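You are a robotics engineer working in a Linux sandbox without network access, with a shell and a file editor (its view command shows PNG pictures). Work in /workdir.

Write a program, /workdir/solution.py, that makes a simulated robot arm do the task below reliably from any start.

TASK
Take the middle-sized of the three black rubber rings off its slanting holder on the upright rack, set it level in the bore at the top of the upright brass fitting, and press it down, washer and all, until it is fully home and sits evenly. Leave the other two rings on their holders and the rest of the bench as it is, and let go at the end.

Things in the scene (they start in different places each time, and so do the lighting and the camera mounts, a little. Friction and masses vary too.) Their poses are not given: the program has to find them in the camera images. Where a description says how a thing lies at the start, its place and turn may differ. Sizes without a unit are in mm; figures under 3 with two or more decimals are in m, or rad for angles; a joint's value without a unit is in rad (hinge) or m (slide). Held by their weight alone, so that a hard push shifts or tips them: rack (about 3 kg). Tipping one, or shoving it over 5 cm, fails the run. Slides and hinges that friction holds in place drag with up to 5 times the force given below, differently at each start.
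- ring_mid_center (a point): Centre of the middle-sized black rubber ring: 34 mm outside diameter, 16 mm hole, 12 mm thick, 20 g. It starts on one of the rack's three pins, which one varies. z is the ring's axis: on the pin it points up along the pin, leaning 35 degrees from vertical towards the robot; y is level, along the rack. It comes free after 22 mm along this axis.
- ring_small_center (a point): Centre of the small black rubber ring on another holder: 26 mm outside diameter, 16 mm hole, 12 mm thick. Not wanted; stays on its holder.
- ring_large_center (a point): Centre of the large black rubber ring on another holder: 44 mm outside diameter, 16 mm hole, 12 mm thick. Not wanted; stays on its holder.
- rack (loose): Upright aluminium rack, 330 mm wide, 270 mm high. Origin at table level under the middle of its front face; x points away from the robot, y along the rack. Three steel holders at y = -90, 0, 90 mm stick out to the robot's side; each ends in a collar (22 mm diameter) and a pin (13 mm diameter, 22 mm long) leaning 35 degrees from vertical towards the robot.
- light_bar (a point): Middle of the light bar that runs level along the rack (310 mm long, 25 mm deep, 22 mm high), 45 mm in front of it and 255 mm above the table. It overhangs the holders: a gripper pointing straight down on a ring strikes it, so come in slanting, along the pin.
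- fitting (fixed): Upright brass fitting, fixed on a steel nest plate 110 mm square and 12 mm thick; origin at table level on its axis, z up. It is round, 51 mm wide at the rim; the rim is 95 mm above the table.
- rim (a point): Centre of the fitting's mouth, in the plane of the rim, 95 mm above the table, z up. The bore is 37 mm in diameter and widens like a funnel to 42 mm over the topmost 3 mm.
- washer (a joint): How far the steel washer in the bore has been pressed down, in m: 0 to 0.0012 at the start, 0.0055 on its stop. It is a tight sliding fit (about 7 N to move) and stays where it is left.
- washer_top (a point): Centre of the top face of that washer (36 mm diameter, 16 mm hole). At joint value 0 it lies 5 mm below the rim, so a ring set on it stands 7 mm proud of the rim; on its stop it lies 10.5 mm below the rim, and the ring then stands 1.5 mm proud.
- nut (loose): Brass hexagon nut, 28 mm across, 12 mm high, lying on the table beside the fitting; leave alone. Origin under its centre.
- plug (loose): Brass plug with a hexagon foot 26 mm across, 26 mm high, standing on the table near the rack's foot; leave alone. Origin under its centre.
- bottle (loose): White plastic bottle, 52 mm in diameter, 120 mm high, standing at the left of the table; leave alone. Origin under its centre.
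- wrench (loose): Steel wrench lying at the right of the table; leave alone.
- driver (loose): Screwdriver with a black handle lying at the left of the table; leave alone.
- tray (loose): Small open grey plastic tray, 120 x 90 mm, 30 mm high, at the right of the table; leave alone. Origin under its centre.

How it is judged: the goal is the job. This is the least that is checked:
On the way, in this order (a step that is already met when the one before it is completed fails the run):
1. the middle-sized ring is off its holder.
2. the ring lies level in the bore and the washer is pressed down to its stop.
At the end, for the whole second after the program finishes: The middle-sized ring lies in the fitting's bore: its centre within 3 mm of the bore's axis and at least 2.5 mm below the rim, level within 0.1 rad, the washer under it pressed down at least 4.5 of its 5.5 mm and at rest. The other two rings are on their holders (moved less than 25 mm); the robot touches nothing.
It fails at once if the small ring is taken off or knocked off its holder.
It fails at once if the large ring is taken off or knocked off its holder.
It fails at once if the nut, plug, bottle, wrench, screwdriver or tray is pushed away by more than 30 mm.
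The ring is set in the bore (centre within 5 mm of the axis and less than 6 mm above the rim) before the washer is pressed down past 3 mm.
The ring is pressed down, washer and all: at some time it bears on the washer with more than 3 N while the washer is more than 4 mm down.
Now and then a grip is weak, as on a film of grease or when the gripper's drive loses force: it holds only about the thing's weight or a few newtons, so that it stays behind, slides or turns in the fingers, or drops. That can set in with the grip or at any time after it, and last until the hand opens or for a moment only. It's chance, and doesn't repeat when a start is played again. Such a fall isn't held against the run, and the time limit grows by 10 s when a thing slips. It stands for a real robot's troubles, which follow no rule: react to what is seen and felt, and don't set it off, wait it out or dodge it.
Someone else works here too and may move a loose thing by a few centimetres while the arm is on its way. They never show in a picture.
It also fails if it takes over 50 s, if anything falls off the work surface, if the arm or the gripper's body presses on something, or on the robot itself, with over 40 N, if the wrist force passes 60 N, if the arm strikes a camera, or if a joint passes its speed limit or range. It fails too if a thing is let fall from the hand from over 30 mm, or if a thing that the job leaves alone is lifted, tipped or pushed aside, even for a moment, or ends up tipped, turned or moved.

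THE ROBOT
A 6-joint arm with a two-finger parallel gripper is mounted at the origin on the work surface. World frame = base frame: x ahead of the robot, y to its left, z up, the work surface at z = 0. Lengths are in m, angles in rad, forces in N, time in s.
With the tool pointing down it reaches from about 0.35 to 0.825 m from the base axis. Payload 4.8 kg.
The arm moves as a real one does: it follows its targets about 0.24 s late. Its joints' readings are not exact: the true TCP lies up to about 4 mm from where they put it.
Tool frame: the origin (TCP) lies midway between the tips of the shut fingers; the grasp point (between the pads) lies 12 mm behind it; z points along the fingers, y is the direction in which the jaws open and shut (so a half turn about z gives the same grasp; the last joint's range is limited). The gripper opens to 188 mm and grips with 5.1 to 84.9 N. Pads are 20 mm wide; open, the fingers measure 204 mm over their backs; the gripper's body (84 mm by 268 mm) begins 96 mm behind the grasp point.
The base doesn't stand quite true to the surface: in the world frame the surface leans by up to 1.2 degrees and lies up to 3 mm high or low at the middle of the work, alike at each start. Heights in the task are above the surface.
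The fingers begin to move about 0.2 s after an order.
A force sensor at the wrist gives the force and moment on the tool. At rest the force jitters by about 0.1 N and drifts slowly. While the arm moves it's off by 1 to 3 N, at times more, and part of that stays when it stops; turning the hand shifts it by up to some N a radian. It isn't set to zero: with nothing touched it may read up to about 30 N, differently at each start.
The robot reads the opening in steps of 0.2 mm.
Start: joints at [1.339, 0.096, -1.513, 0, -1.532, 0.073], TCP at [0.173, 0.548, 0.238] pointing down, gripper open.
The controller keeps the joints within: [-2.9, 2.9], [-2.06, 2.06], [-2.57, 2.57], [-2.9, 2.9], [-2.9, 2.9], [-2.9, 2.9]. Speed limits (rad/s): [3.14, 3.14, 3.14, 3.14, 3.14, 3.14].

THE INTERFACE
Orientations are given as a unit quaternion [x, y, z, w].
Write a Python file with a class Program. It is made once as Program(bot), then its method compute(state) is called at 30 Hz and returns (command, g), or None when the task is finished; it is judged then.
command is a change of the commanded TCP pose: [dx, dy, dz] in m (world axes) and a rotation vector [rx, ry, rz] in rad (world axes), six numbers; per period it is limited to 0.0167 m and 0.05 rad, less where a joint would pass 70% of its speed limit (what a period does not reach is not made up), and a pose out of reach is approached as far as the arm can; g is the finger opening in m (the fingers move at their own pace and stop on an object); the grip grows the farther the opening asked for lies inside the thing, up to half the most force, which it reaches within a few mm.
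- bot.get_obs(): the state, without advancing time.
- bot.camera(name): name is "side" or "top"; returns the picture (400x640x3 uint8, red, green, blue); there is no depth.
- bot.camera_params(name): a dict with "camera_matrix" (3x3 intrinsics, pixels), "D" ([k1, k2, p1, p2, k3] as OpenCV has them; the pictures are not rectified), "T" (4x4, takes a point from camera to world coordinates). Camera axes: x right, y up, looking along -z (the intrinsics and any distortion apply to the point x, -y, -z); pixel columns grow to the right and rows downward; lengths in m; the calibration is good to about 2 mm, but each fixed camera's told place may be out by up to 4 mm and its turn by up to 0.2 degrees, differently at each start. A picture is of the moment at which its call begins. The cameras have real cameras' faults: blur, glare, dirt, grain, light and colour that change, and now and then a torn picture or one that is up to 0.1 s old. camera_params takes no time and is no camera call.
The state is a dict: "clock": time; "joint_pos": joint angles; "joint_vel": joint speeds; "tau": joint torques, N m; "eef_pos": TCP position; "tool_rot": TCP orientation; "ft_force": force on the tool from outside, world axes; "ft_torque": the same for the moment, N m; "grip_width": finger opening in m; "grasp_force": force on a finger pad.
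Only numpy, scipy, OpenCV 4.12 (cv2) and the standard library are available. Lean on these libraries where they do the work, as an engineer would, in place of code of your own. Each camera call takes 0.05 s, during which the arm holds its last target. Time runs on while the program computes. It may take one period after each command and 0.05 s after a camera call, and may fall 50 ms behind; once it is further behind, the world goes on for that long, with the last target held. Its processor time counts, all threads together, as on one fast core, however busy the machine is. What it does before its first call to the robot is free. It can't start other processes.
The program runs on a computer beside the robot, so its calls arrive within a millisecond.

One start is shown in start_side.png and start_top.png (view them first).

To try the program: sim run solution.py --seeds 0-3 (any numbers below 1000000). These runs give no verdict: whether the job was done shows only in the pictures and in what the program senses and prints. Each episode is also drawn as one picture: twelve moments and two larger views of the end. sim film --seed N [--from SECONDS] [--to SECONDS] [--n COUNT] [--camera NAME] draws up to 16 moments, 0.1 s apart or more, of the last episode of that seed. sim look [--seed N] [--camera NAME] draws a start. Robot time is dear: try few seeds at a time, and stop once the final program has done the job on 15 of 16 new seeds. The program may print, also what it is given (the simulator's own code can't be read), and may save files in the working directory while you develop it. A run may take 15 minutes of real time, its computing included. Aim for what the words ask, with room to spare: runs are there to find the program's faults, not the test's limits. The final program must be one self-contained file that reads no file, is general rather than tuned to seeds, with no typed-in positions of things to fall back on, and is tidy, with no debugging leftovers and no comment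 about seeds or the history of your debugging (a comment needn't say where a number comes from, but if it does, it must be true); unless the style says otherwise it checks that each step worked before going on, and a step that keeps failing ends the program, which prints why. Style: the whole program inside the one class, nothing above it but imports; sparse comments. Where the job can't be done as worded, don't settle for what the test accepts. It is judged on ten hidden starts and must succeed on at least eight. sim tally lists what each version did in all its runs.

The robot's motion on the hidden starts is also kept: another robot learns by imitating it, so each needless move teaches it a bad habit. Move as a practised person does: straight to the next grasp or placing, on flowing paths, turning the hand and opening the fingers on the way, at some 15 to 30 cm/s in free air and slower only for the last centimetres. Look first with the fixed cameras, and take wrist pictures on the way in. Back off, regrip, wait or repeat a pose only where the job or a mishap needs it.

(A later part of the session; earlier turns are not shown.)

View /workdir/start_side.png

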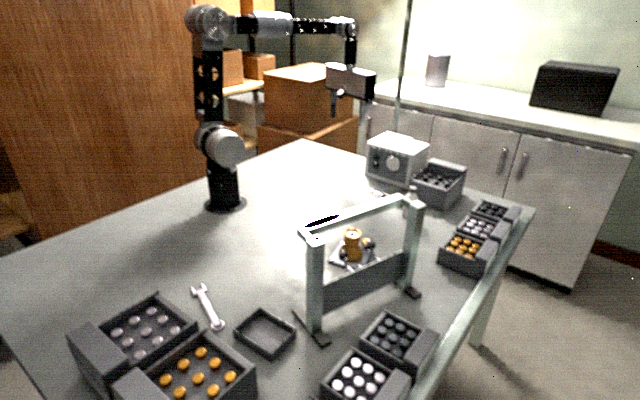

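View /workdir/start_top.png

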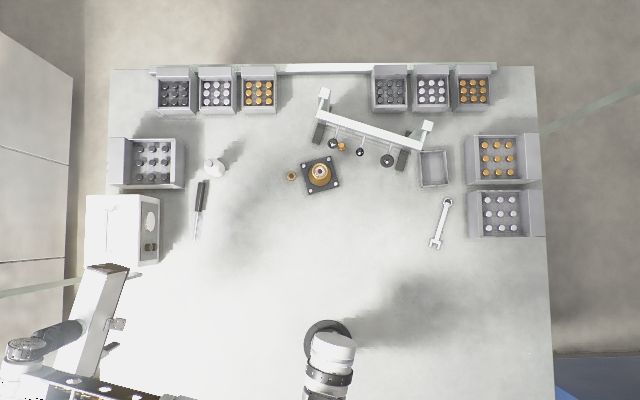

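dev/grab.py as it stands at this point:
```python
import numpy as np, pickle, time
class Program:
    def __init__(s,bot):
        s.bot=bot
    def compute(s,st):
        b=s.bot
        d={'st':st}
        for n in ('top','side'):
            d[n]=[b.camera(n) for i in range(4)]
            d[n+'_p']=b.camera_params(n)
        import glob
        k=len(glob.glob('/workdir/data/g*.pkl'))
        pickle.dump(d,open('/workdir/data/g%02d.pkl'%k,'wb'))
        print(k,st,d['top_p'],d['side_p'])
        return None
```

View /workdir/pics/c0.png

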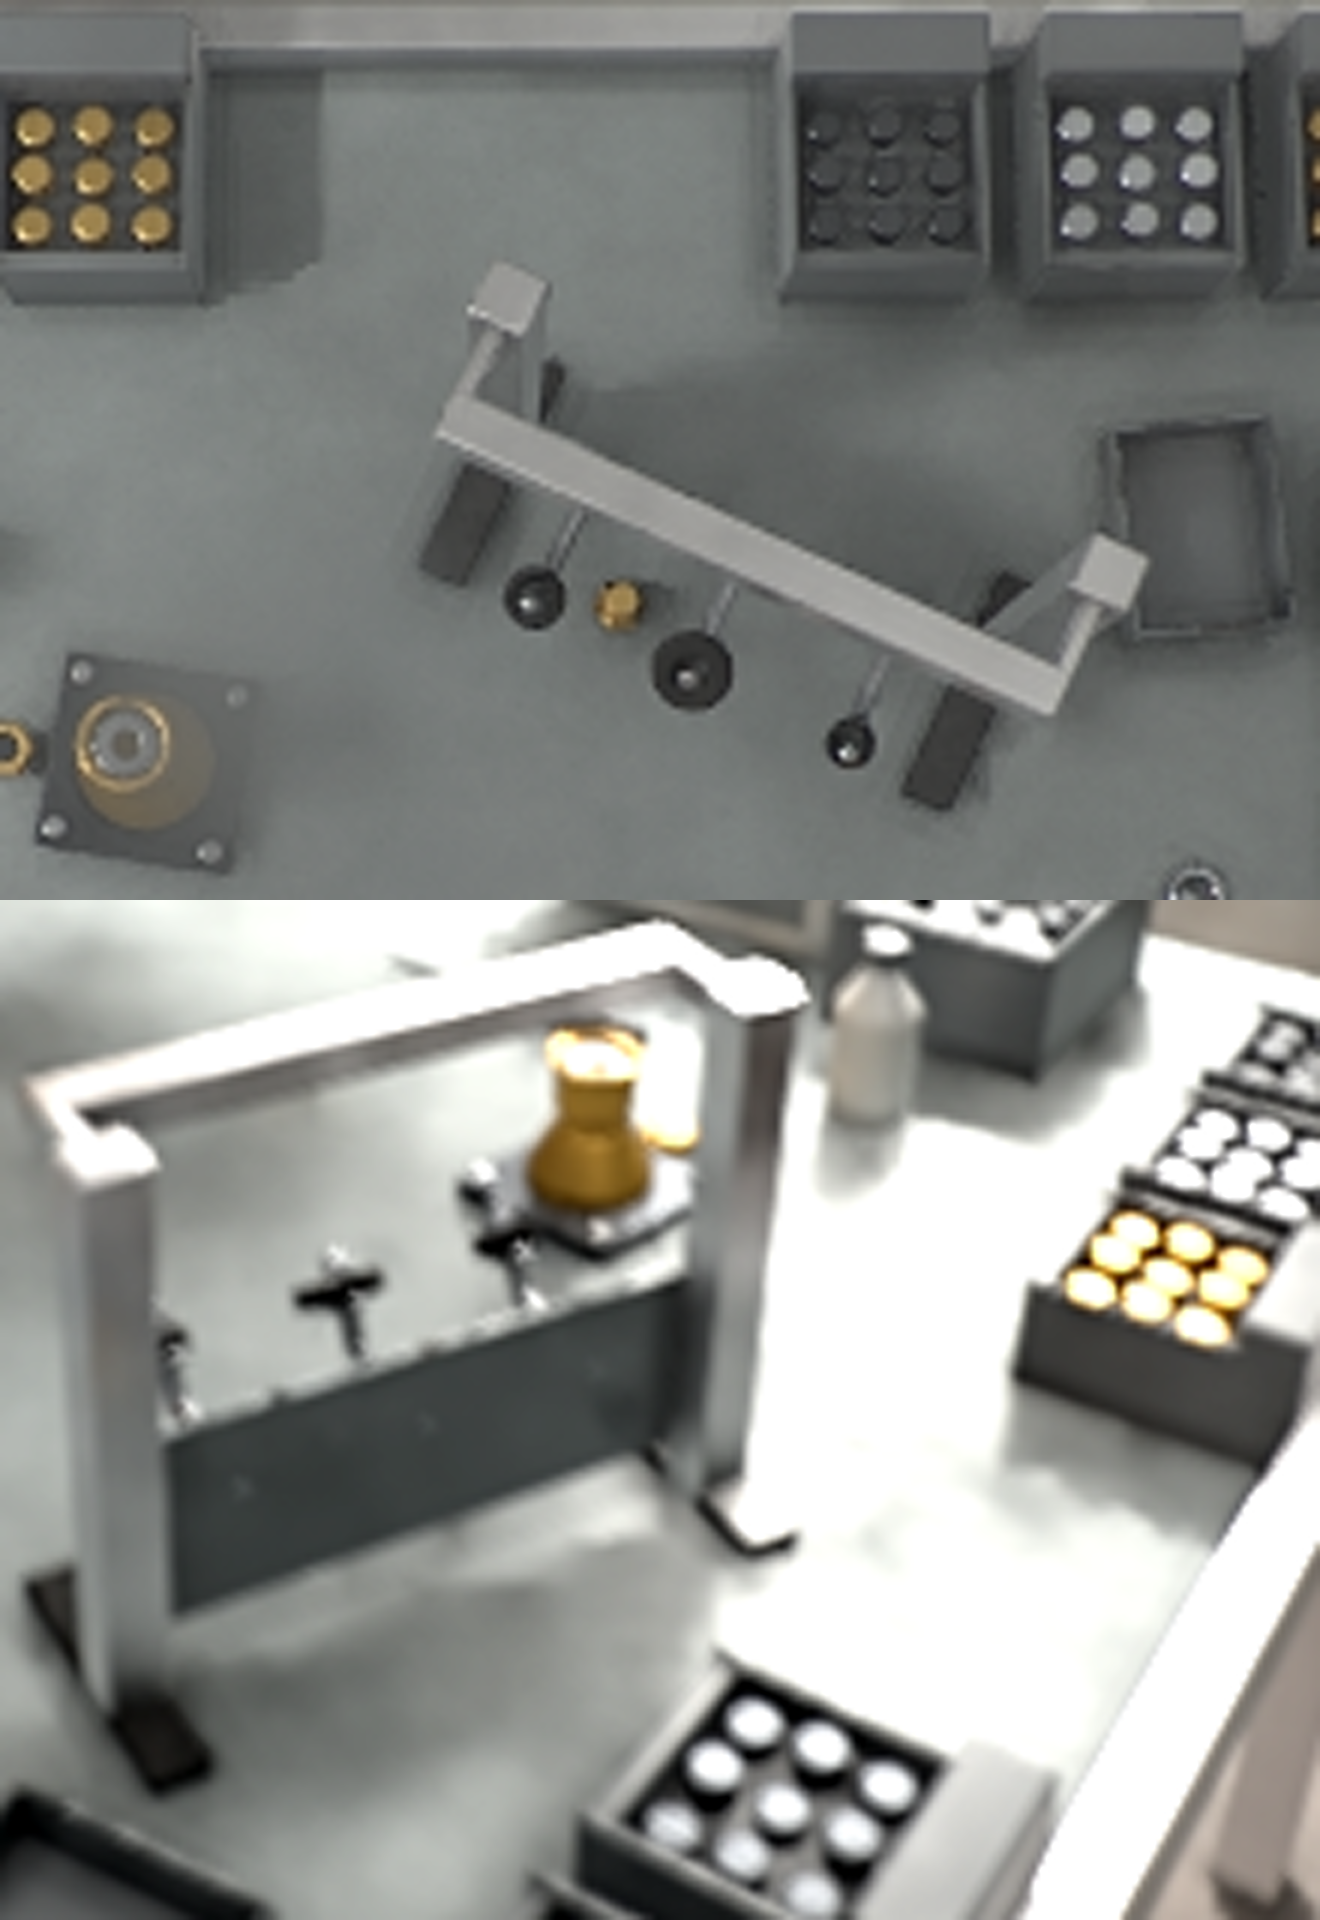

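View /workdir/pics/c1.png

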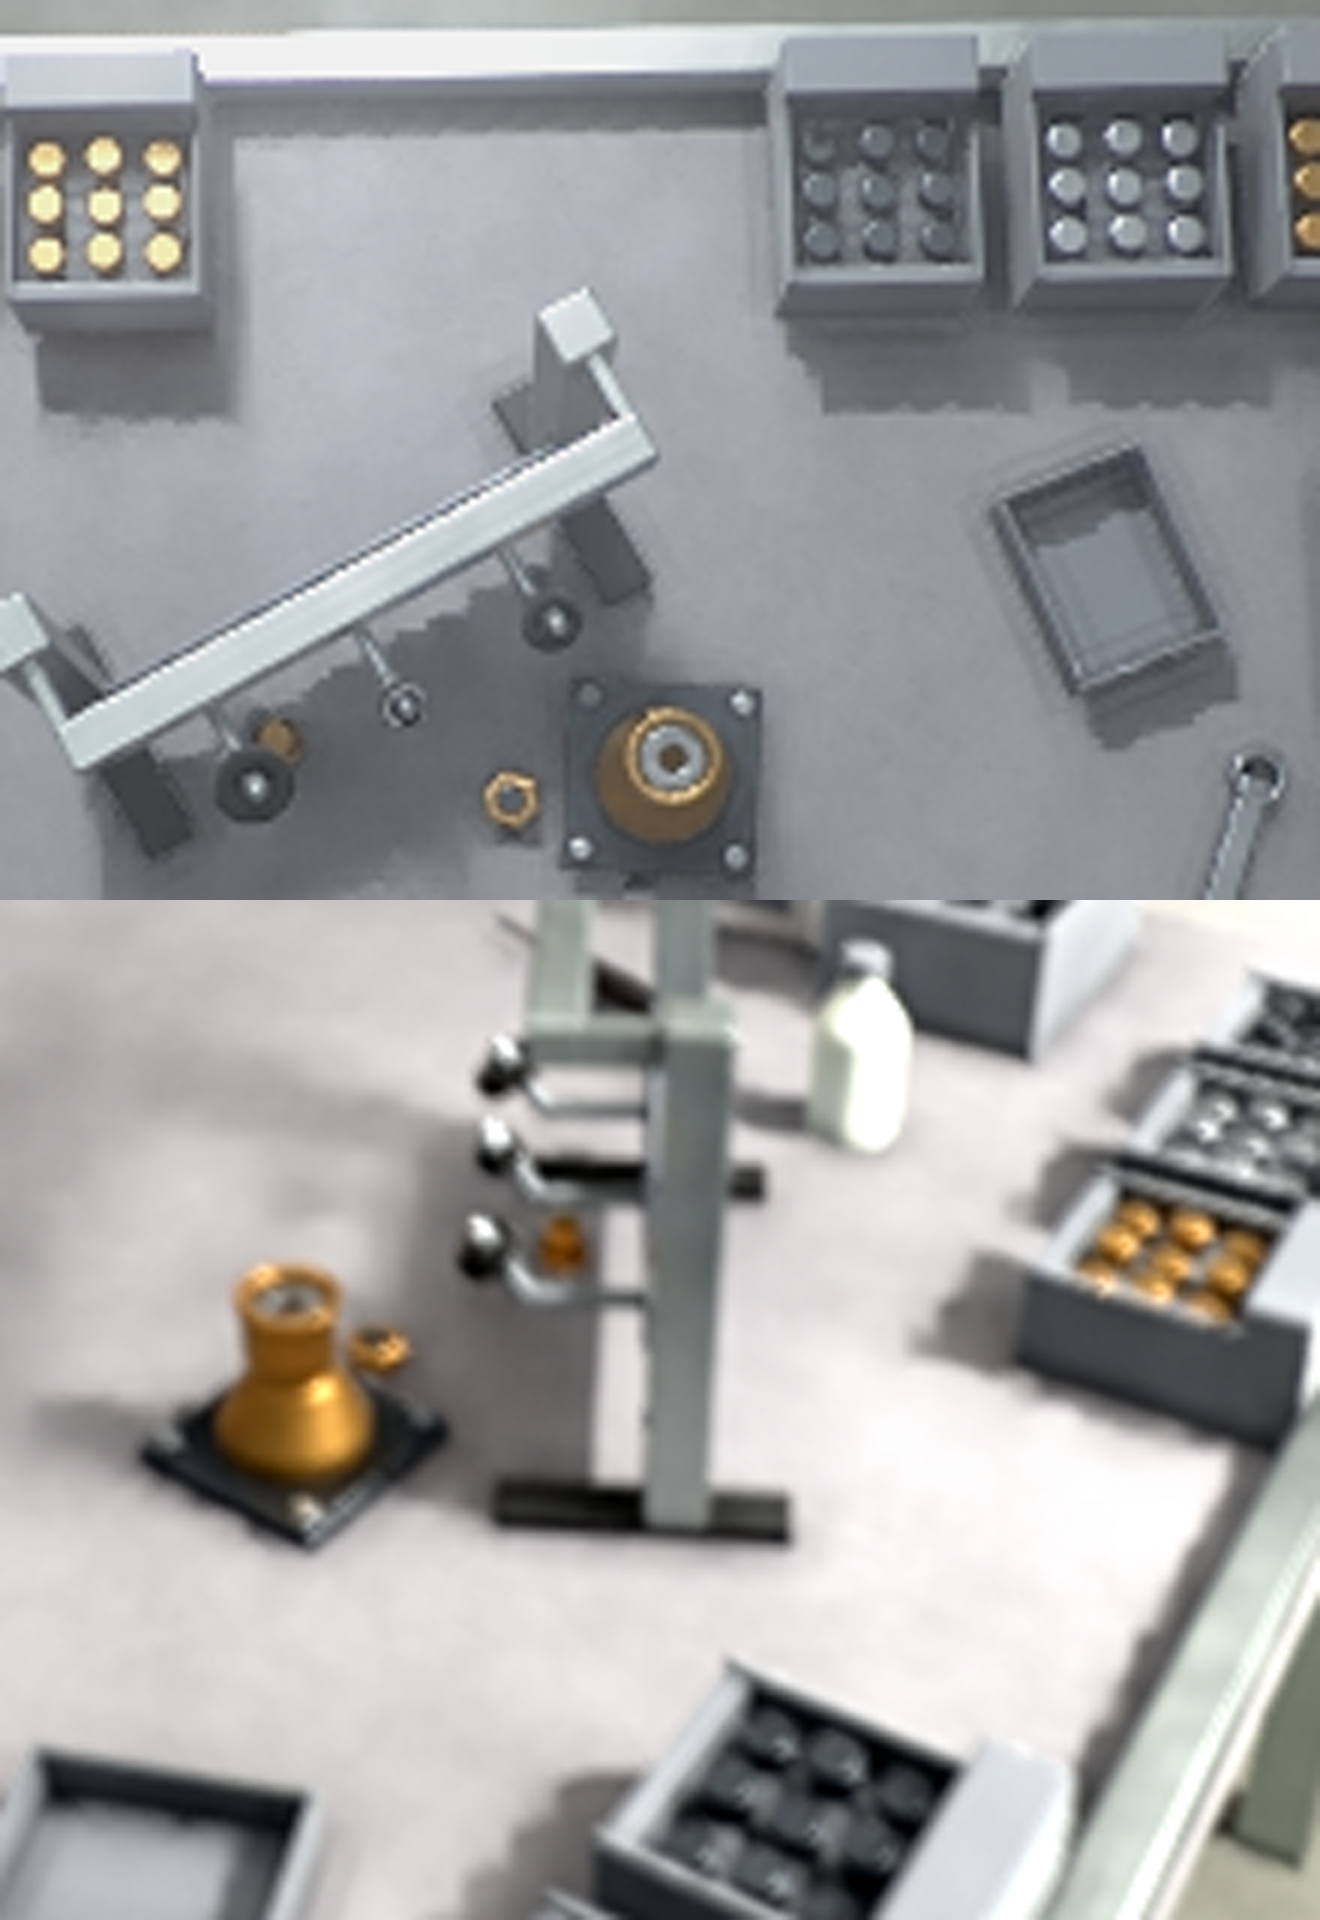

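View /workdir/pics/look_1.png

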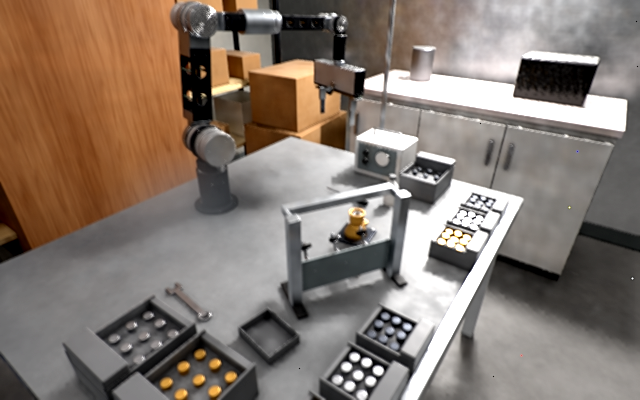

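```bash
cd /workdir; sed -i "s/print(k,st.*/print(k)/" dev/grab.py; sed -i "s/range(4)/range(3)/" dev/grab.py; sim run dev/grab.py --seeds 2-19 | grep -A0 -E "^seed|^    [0-9]" | paste - -; cat > dev/mont.py <<'E'
import pickle,cv2,numpy as np,sys,glob
fs=sorted(glob.glob('data/g*.pkl'))
for n,(r,c) in {'top':((70,220),(210,450)),'side':((160,340),(250,490))}.items():
    ims=[]
    for f in fs:
        d=pickle.load(open(f,'rb'))
        im=cv2.resize(d[n][0][r[0]:r[1],c[0]:c[1],::-1],None,fx=2,fy=2,interpolation=cv2.INTER_CUBIC)
        cv2.putText(im,f[6:8],(5,20),0,.7,(0,0,255),2); ims.append(im)
    cv2.imwrite('pics/m_%s.png'%n,np.vstack([np.hstack(ims[i:i+4]) for i in range(0,len(ims)//4*4,4)]))
E
python3 dev/mont.py
```

View /workdir/pics/m_top.png

View /workdir/pics/m_side.png

```text
seed 2: ran (1.66 s, 0.06 s of it while the program computed)	--
    2	seed 3: ran (1.6 s)
--	    5
seed 4: ran (1.6 s)	--
    3	seed 5: ran (1.6 s)
--	    4
seed 6: ran (1.6 s)	--
    6	seed 7: ran (1.6 s)
--	    7
seed 8: ran (1.6 s)	--
    8	seed 9: ran (1.6 s)
--	    9
seed 10: ran (1.6 s)	--
    10	seed 11: ran (1.6 s)
--	    11
seed 12: ran (1.6 s)	--
    13	seed 13: ran (1.6 s)
--	    12
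seed 14: ran (1.6 s)	--
    14	seed 15: ran (1.6 s)
--	    15
seed 16: ran (1.6 s)	--
    16	seed 17: ran (1.6 s)
--	    17
seed 18: ran (1.6 s)	--
    18	seed 19: ran (1.6 s)
--	    19
```

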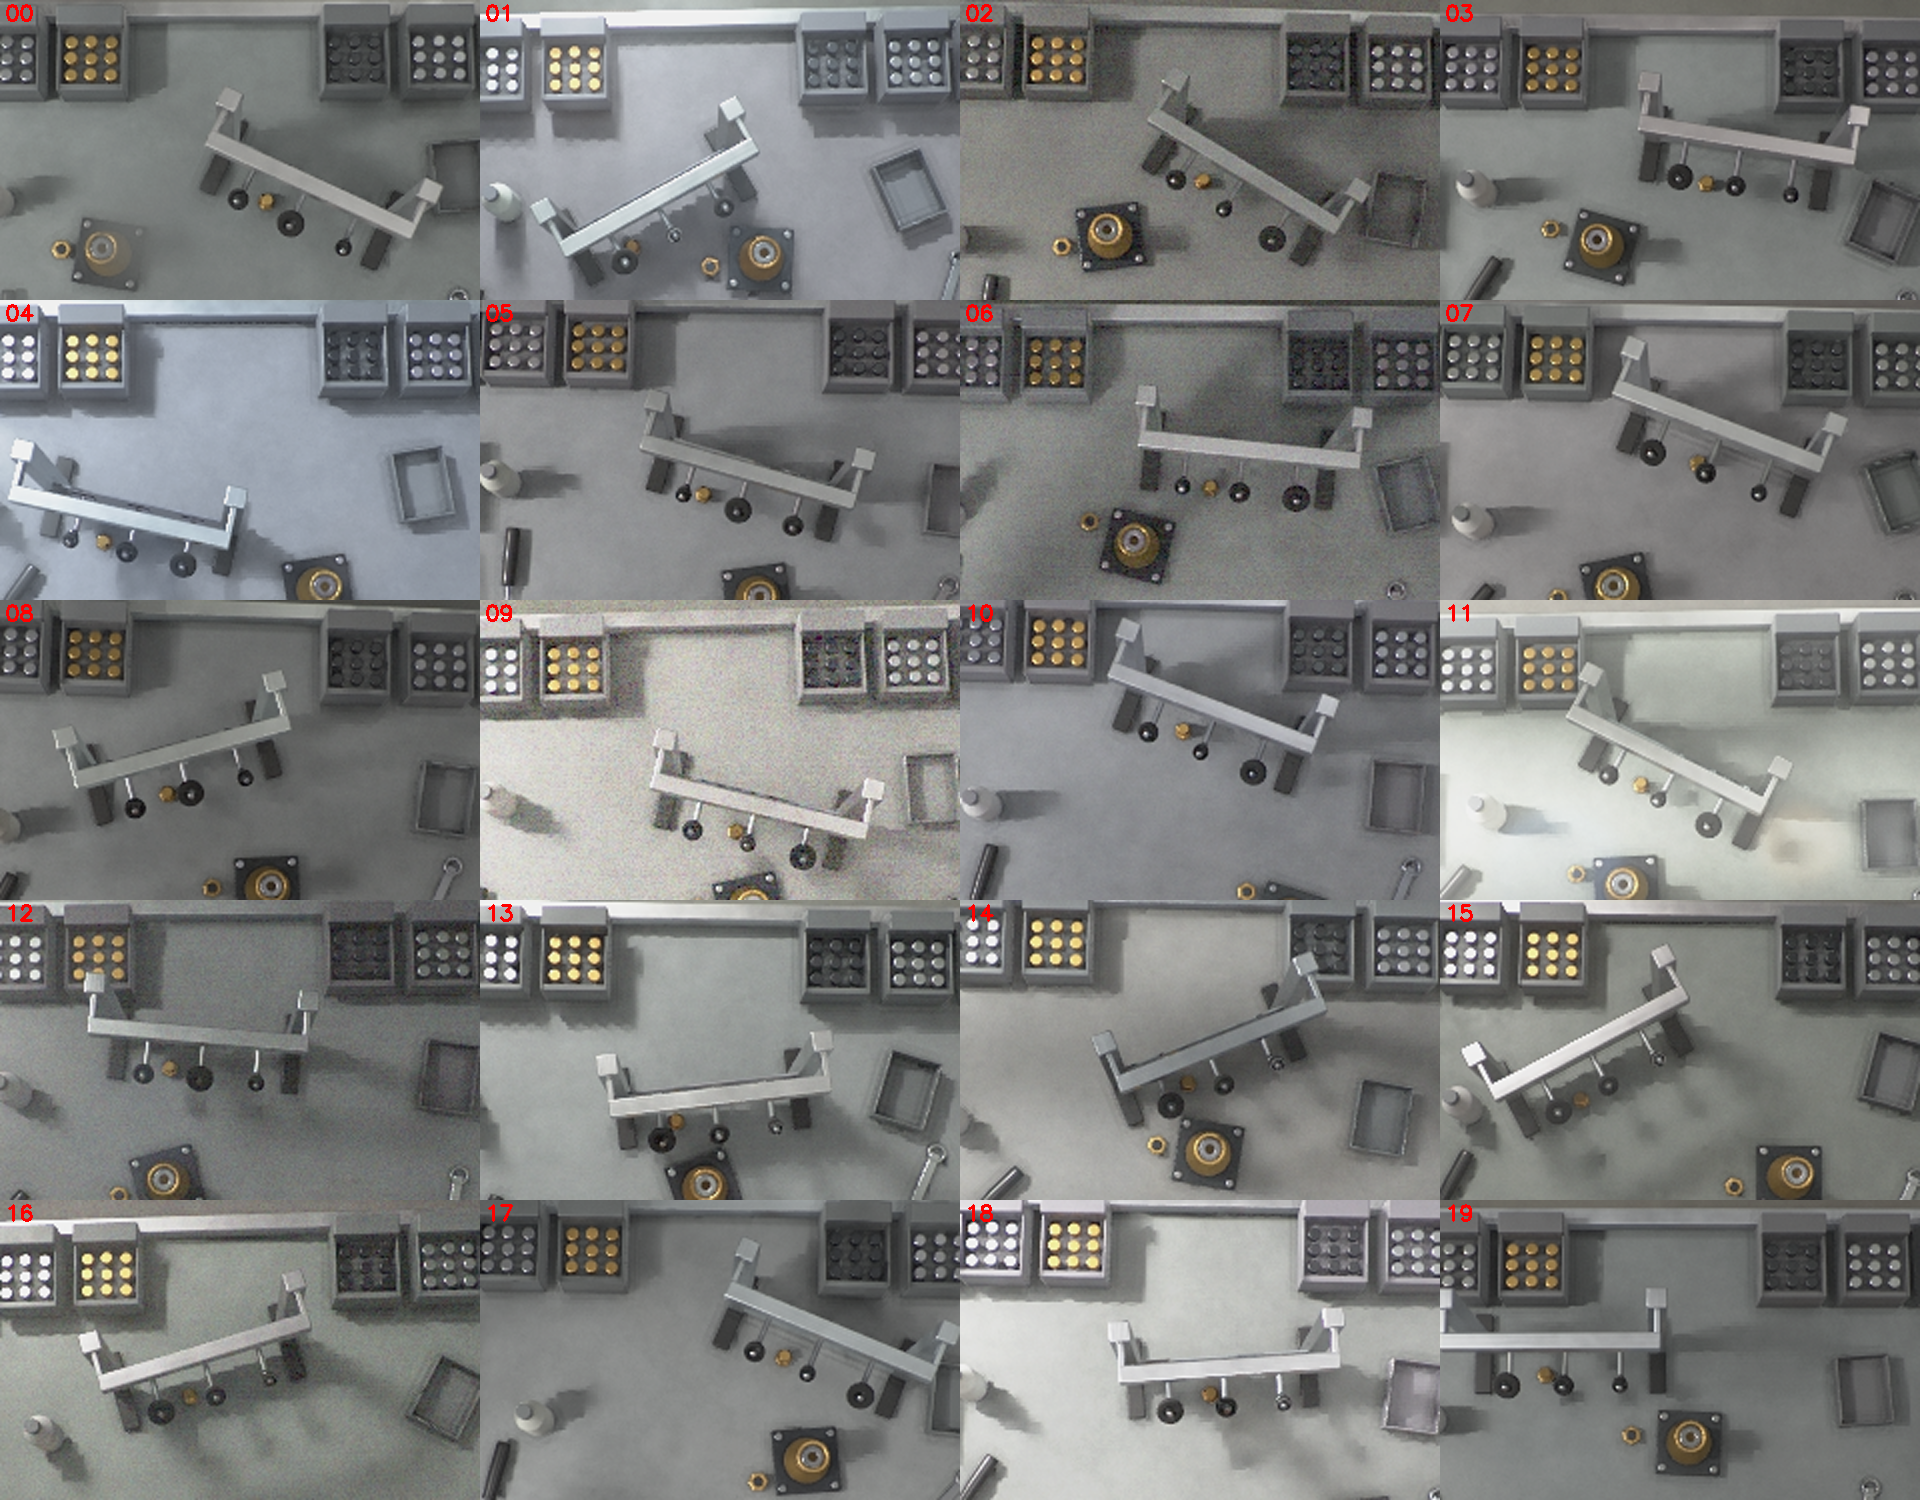

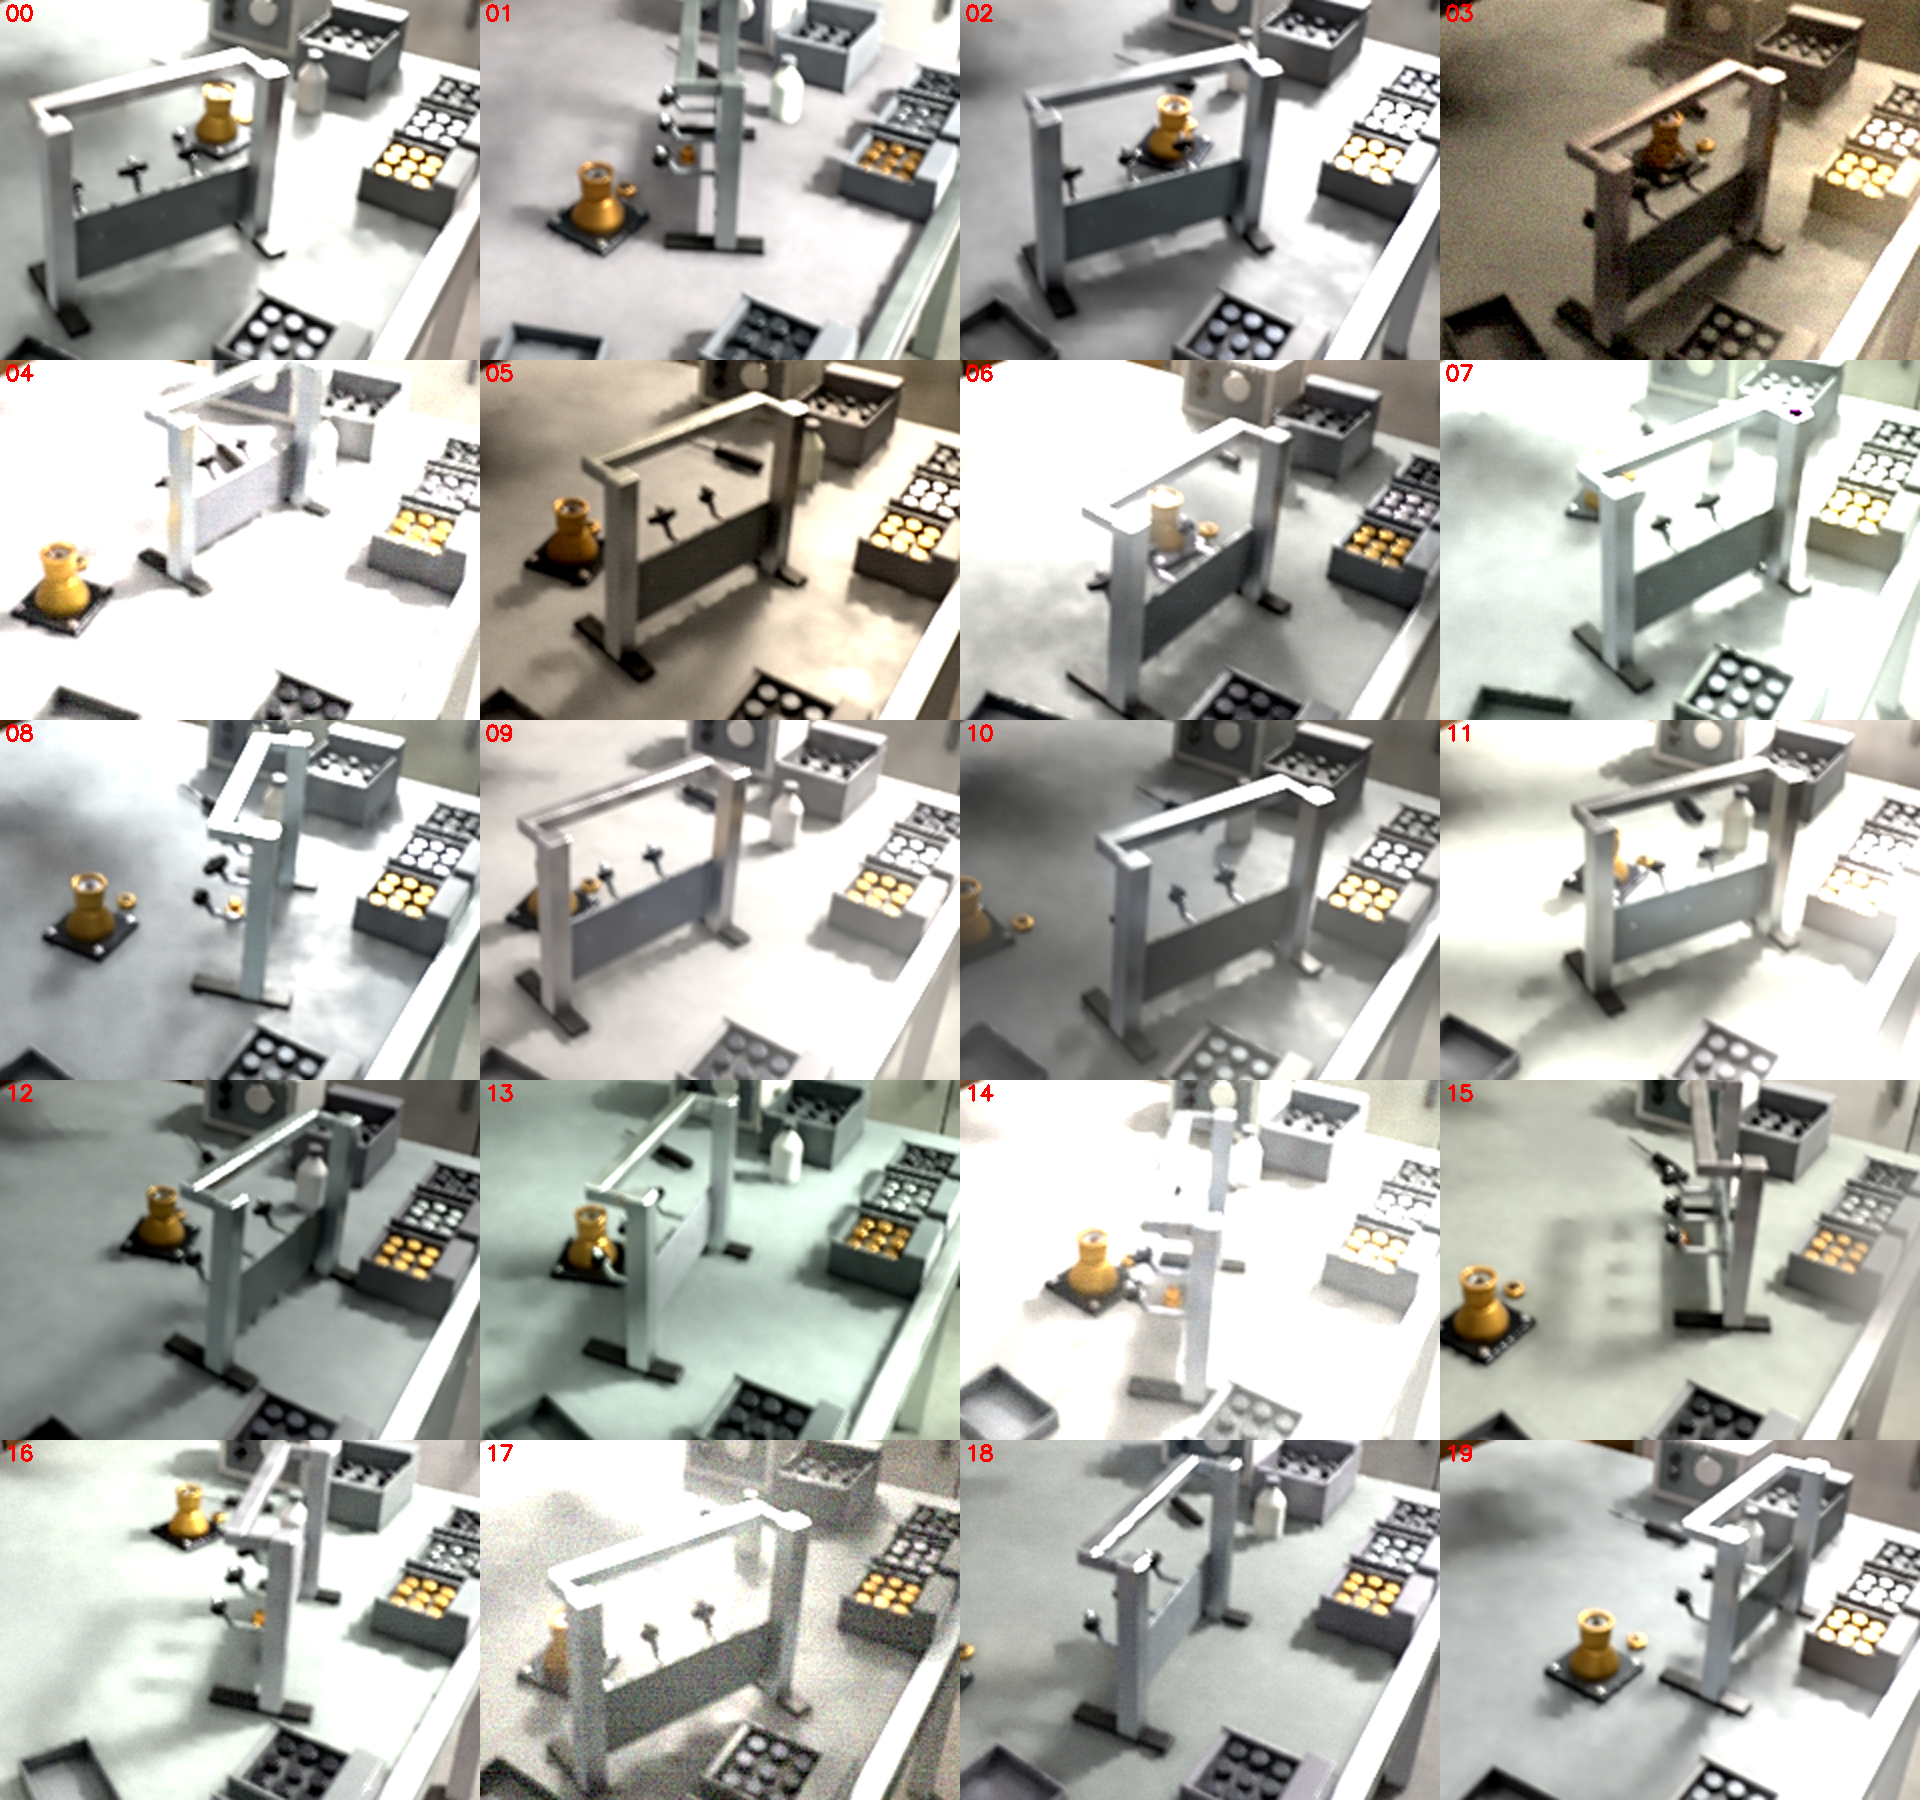

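```bash
cd /workdir; cat > dev/lib.py <<'E'
import pickle,cv2,numpy as np,glob
from scipy.optimize import least_squares
from scipy.ndimage import map_coordinates
def load(k): return pickle.load(open('/workdir/data/g%02d.pkl'%k,'rb'))
def proj(p,P):
    T=p['T'];K=p['camera_matrix'];k1,k2,p1,p2,k3=p['D']
    c=(np.asarray(P)-T[:3,3])@T[:3,:3]
    x=c[...,0]/-c[...,2];y=c[...,1]/c[...,2];r=x*x+y*y
    f=1+r*(k1+r*(k2+r*k3))
    return np.stack([K[0,0]*(x*f+2*p1*x*y+p2*(r+2*x*x))+K[0,2],K[1,1]*(y*f+p1*(r+2*y*y)+2*p2*x*y)+K[1,2]],-1)
def samp(im,p,P):
    uv=proj(p,P).astype(np.float32)
    return cv2.remap(im,uv[...,0],uv[...,1],cv2.INTER_CUBIC,borderMode=cv2.BORDER_REPLICATE)
def Rz(a): c,s=np.cos(a),np.sin(a); return np.array([[c,-s,0],[s,c,0],[0,0,1]])
def grid(xs,ys,z):
    X,Y=np.meshgrid(xs,ys,indexing='ij'); return np.stack([X,Y,np.full_like(X,z)],-1)
E
cat > dev/a1.py <<'E'
from lib import *
import time
np.set_printoptions(precision=4,suppress=True)
out=[];poses=[]
for k in range(20):
    d=load(k);p=d['top_p'];im=np.mean(d['top'],0).astype(np.float32);g=np.log(im.mean(2)+10)
    best=(-1,)
    s=.002
    for a in np.radians(np.arange(-45,46,1.5)):
        xs=np.arange(-.2,.2,s);ys=np.arange(-.42,.42,s)
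        G=grid(xs,ys,.266)@Rz(a).T+[.57,0,0]
        r=samp(g,p,G)
        gx=cv2.Sobel(r,cv2.CV_32F,0,1);gy=cv2.Sobel(r,cv2.CV_32F,1,0)
        ex=np.minimum(abs(gx),1);ey=np.minimum(abs(gy),1)
        ex,ey=np.maximum(ex-ey,0),np.maximum(ey-ex,0)
        L=cv2.blur(ex,(155,1));Ee=cv2.blur(ey,(1,11))
        sc=np.roll(L,6,0)+np.roll(L,-6,0)+.3*(np.roll(Ee,77,1)+np.roll(Ee,-78,1))
        sc[G[...,0]>.68]=0;sc[abs(G[...,1])>.25]=0
        i,j=np.unravel_index(sc.argmax(),sc.shape)
        if sc[i,j]>best[0]:best=(sc[i,j],G[i,j],a)
    c=best[1]+Rz(best[2])@[.045,0,-.266]
    print(k,best[0],c,np.degrees(best[2]),d['st']['joint_pos'])
    poses.append([c[0],c[1],best[2]])
    G=grid(np.arange(.07,-.15,-.001),np.arange(.2,-.2,-.001),.266)@Rz(best[2]).T+c
    out.append(samp(im,p,G)[:,:,::-1])
np.save('data/poses.npy',poses)
cv2.imwrite('pics/a.png',np.vstack([np.hstack(out[i:i+4]) for i in range(0,20,4)]))
E
python3 dev/a1.py
```

View /workdir/pics/a.png

```text
0 2.1243625 [ 0.6182 -0.1382  0.    ] -25.5 [ 1.336   0.1013 -1.5132  0.0046 -1.5286  0.0731]
1 1.7209458 [0.6036 0.0911 0.    ] 28.500000000000004 [ 1.336   0.1013 -1.5133  0.0046 -1.5286  0.0731]
2 1.9192092 [ 0.6419 -0.1027  0.    ] -31.5 [ 1.336   0.1013 -1.5133  0.0046 -1.5286  0.0731]
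3 1.9841604 [ 0.6922 -0.1044  0.    ] -9.0 [ 1.336   0.1013 -1.5133  0.0046 -1.5286  0.0731]
4 1.9653711 [0.5707 0.1356 0.    ] -13.5 [ 1.336   0.1013 -1.5133  0.0046 -1.5286  0.0731]
5 1.62081 [ 0.6275 -0.0444  0.    ] -14.999999999999998 [ 1.336   0.1013 -1.5133  0.0046 -1.5286  0.0731]
6 2.1028888 [ 0.6796 -0.096   0.    ] -6.000000000000001 [ 1.336   0.1013 -1.5133  0.0046 -1.5286  0.0731]
7 2.1200318 [ 0.702  -0.0616  0.    ] -19.5 [ 1.336   0.1013 -1.5133  0.0046 -1.5286  0.0731]
8 1.8419454 [0.667  0.0704 0.    ] 16.5 [ 1.336   0.1013 -1.5133  0.0046 -1.5286  0.0731]
9 1.8217591 [ 0.5982 -0.0842  0.    ] -14.999999999999998 [ 1.336   0.1013 -1.5132  0.0047 -1.5286  0.0731]
10 2.0865967 [ 0.7154 -0.0536  0.    ] -19.5 [ 1.336   0.1013 -1.5133  0.0046 -1.5286  0.0731]
11 1.7437197 [ 0.6585 -0.0047  0.    ] -27.0 [ 1.336   0.1013 -1.5133  0.0046 -1.5286  0.0731]
12 1.8681526 [0.694  0.0413 0.    ] -6.000000000000001 [ 1.336   0.1013 -1.5133  0.0046 -1.5286  0.0731]
13 1.8019032 [ 0.6093 -0.015   0.    ] 7.499999999999999 [ 1.336   0.1013 -1.5133  0.0046 -1.5286  0.0731]
14 2.0332386 [ 0.6593 -0.0259  0.    ] 24.000000000000004 [ 1.336   0.1013 -1.5133  0.0046 -1.5286  0.0731]
15 1.7554443 [0.6687 0.1514 0.    ] 28.500000000000004 [ 1.336   0.1013 -1.5133  0.0046 -1.5286  0.0731]
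16 1.6807888 [0.6798 0.0501 0.    ] 14.999999999999998 [ 1.336   0.1013 -1.5133  0.0046 -1.5286  0.0731]
17 1.9212351 [ 0.6863 -0.1608  0.    ] -22.5 [ 1.336   0.1013 -1.5133  0.0046 -1.5286  0.0731]
18 1.9304783 [ 0.6301 -0.0374  0.    ] 4.5 [ 1.336   0.1013 -1.5133  0.0046 -1.5286  0.0731]
19 2.271586 [0.695 0.16  0.   ] 0.0 [ 1.336   0.1013 -1.5133  0.0046 -1.5286  0.0731]
[ WARN:0@14.003] global loadsave.cpp:1063 imwrite_ Unsupported depth image for selected encoder is fallbacked to CV_8U.
```

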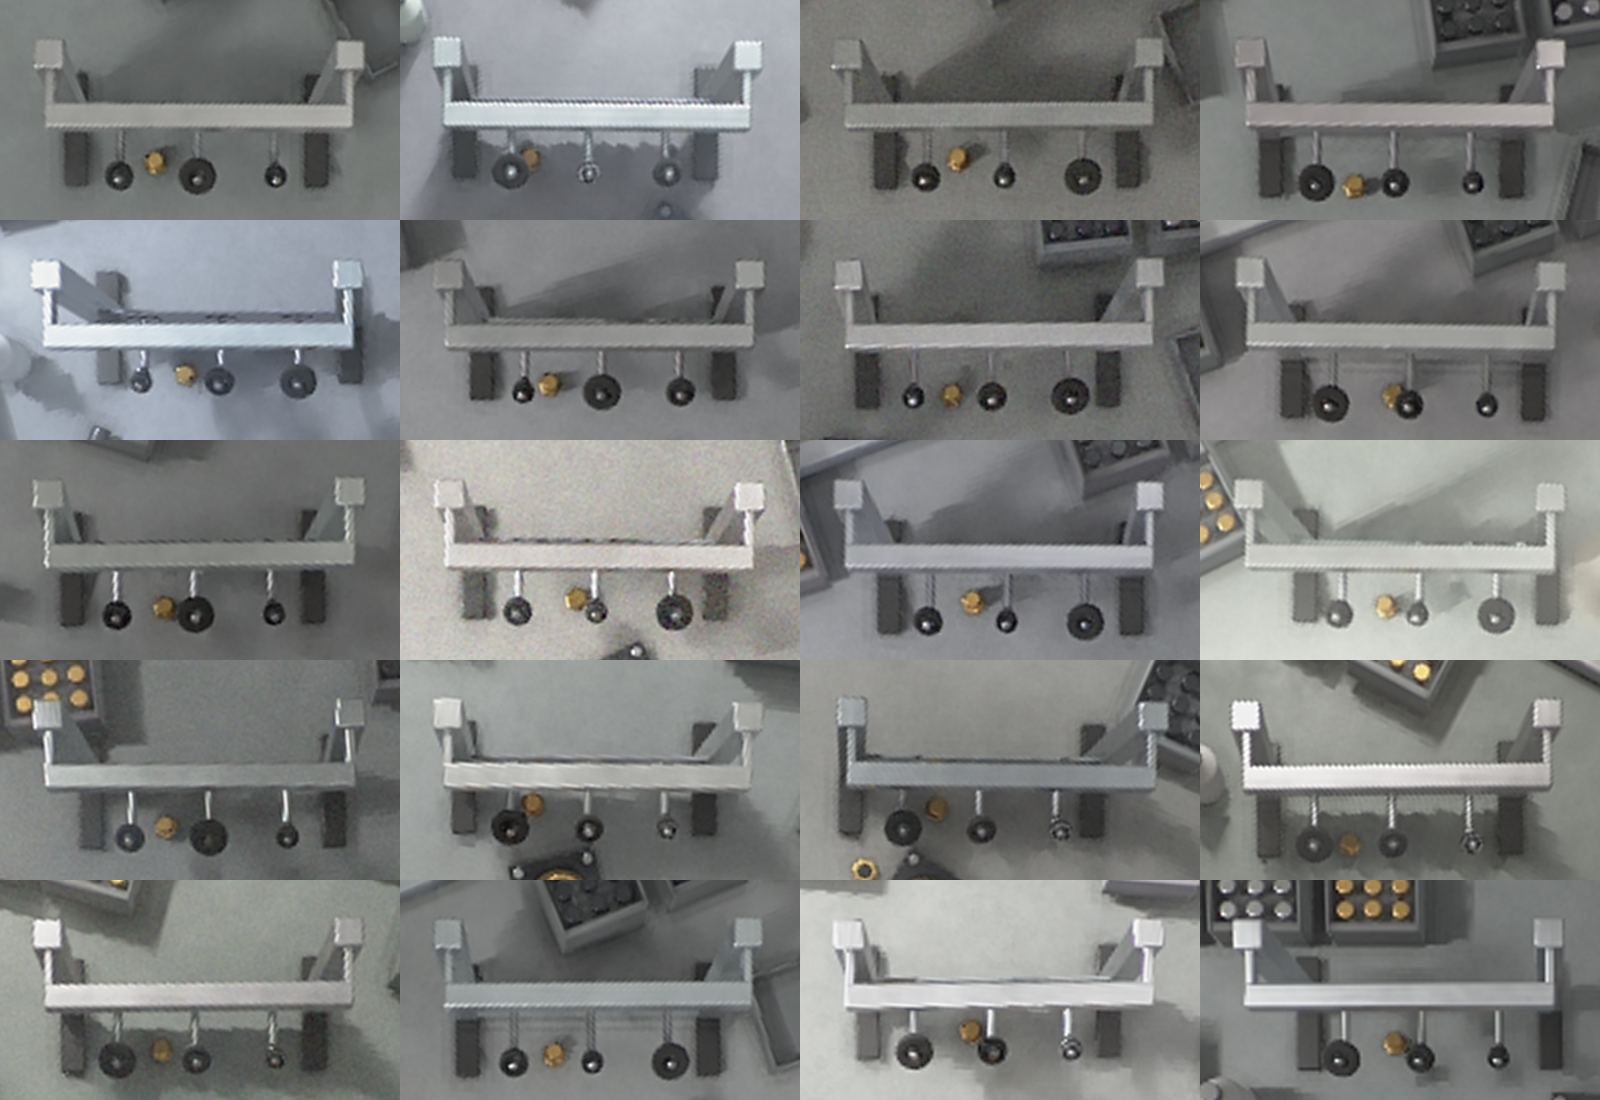

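```bash
cd /workdir; cat > dev/a2.py <<'E'
from lib import *
np.set_printoptions(precision=4,suppress=True,linewidth=150)
poses=np.load('data/poses.npy')
def edges():
    E=[]
    def seg(a,b,n):
        a,b=np.array(a)/1e3,np.array(b)/1e3;m=max(4,int(np.linalg.norm(b-a)/.003))
        E.append((np.linspace(a,b,m),np.array(n,float)))
    for s in(1,-1):
        seg((30,s*139,270),(30,s*161,270),(1,0,0))
        seg((4,s*165,270),(26,s*165,270),(0,s,0))
        seg((4,s*135,270),(26,s*135,270),(0,-s,0))
        seg((-54,s*155,266),(-36,s*155,266),(0,s,0))
        for y in(5,75):
            seg((-32.5,s*y,266),(-32.5,s*(y+60),266),(1,0,0))
            seg((-57.5,s*y,266),(-57.5,s*(y+60),266),(-1,0,0))
    return E
E=edges();t=np.arange(-.005,.00501,.00025)
P2=[];rings=[]
for k in range(20):
    d=load(k);p=d['top_p'];im=np.mean(d['top'],0).astype(np.float32);g=np.log(im.mean(2)+10)
    q=poses[k].copy()
    for it in range(3):
        R=Rz(q[2]);A=[];b=[];w=[]
        for P,n in E:
            pr=samp(g,p,(P[:,None]+t[:,None]*n)@R.T+[q[0],q[1],0]).mean(0)
            gr=-(pr[8:]-pr[:-8]);i=gr.argmax();b.append(t[4+i]);w.append(gr[i])
            m=P.mean(0);A.append([*(R@n)[:2],m[0]*n[1]-m[1]*n[0]])
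        A=np.array(A);b=np.array(b)
        r=least_squares(lambda x:(A@x-b)*1e3,np.zeros(3),loss='cauchy',f_scale=.7);q+=r.x
    print(k,q,np.round(-r.fun,1))
    P2.append(q)
np.save('data/poses2.npy',P2)
out=[]
for k in range(20):
    d=load(k);q=P2[k]
    im=np.mean(d['side'],0).astype(np.uint8);p=d['side_p']
    row=[]
    for y in (.09,0,-.09):
        G=grid(np.arange(.2,.07,-.0008),np.arange(-.14,-.02,.0008),y)[...,[1,2,0]]
        row.append(samp(im,p,G@Rz(q[2]).T+[q[0],q[1],0])[:,:,::-1])
    out.append(np.hstack(row))
cv2.imwrite('pics/a.png',np.vstack([np.hstack(out[i:i+4]) for i in range(0,20,4)]))
E
python3 dev/a2.py
```

View /workdir/pics/a.png

```text
0 [ 0.6173 -0.1379 -0.4498] [-0.5 -0.1 -2.6 -0.1 -0.1 -1.9 -0.  -1.7 -0.2 -2.4 -0.6 -2.7 -0.1 -1.9 -0.2 -2.3]
1 [0.6011 0.0956 0.485 ] [-0.1 -4.1  0.3 -4.1 -0.5 -1.2 -0.6 -0.9 -0.2 -0.4 -3.6 -0.4 -0.3 -1.5  0.  -1.8]
2 [ 0.6435 -0.101  -0.5436] [-1.  -0.2 -1.3 -1.4 -0.1 -1.2 -0.3 -1.  -0.6 -0.1 -2.2 -0.4 -0.1 -1.4 -0.1 -1.6]
3 [ 0.6916 -0.1046 -0.16  ] [-1.  -0.2 -1.  -0.5  0.  -2.8  0.  -2.5 -0.2 -2.  -0.2 -2.   0.  -3.  -0.2 -3. ]
4 [ 0.5703  0.1378 -0.2296] [-0.4  0.  -2.  -0.2 -0.2 -2.5  0.1 -2.6 -1.6 -2.  -0.5 -0.1 -0.  -2.2 -0.1 -2.1]
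5 [ 0.6291 -0.0425 -0.258 ] [-2.6 -1.5 -0.5 -1.7  3.5 -0.  -2.9 -0.4 -3.7 -0.5 -2.8 -0.  -2.8 -0.2 -3.1 -0.1]
6 [ 0.6792 -0.0959 -0.0963] [-0.5 -0.5 -3.5  0.2 -0.  -1.5 -0.2 -1.5 -0.1 -2.5 -0.8 -3.2 -0.1 -1.9 -0.3 -1.9]
7 [ 0.7011 -0.061  -0.3526] [-0.3 -1.6 -0.6 -1.5  0.  -1.5 -0.2 -1.6 -0.7 -0.6 -3.1  0.  -0.1 -1.9 -0.2 -1.6]
8 [0.6665 0.0718 0.2988] [-0.2 -0.2 -0.8 -0.4 -0.2 -2.3  0.  -2.3 -0.5 -0.6 -1.2 -0.1 -0.  -2.2 -0.  -2.5]
9 [ 0.5977 -0.0831 -0.2601] [-1.  -0.5 -1.  -0.4 -0.6 -1.4  0.2 -1.9 -3.2 -1.8 -0.2 -1.6 -1.4 -0.9 -2.4 -0.3]
10 [ 0.7146 -0.0508 -0.3449] [-0.  -1.7 -0.3 -2.  -0.3 -1.7 -0.3 -1.4 -0.7 -0.5 -3.7 -0.  -0.1 -2.4  0.1 -2.1]
11 [ 0.6575 -0.0043 -0.489 ] [-2.5  0.1 -2.3 -0.4  2.5 -0.7 -3.  -0.  -0.9 -1.6 -0.9 -0.1 -0.5 -1.2 -0.1 -1.7]
12 [ 0.6927  0.0427 -0.0989] [-0.1  0.1 -2.1 -0.4 -0.6 -3.1  0.2 -3.2 -0.2 -0.9 -1.4  0.1 -0.4 -2.9  0.1 -3.1]
13 [ 0.6081 -0.0105  0.1202] [-0.3 -3.6  0.1 -4.2 -0.3 -1.  -0.3 -0.7 -0.9 -0.4 -2.4 -0.3 -0.2 -1.3  0.  -1.5]
14 [ 0.6596 -0.0277  0.4049] [-1.5 -0.8 -3.2 -0.  -0.4 -1.8  0.  -1.3  0.1 -0.2 -0.5 -0.7 -0.4 -1.6 -0.4 -2.1]
15 [0.6661 0.1527 0.5055] [ 0.1  0.3 -3.8 -0.4 -0.2 -2.  -0.7 -1.8 -0.2 -3.8 -0.5 -3.3 -0.3 -2.7  0.1 -2.6]
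16 [0.6796 0.0509 0.2694] [ 0.2 -0.  -3.5 -0.5 -0.8 -2.2 -0.5 -2.  -0.5 -3.7 -0.  -3.5 -0.3 -2.7  0.5 -2.7]
17 [ 0.6874 -0.1602 -0.3846] [-0.6 -1.1 -3.2 -0.4 -0.2 -1.3 -0.  -1.2 -1.8 -3.4  0.2 -2.6 -0.2 -1.1 -0.3 -1.2]
18 [ 0.6297 -0.0351  0.0821] [-1.7 -0.4 -0.1 -0.7 -0.6 -1.9  0.1 -1.1 -0.2 -1.3  0.1 -0.3 -0.3 -2.5  0.  -2.8]
19 [0.6949 0.1613 0.0024] [ 0.2 -0.1 -1.6 -0.6 -1.2 -2.5 -1.2 -2.3 -0.4 -2.1  0.1  0.1 -0.2 -2.6  0.1 -2.6]
```

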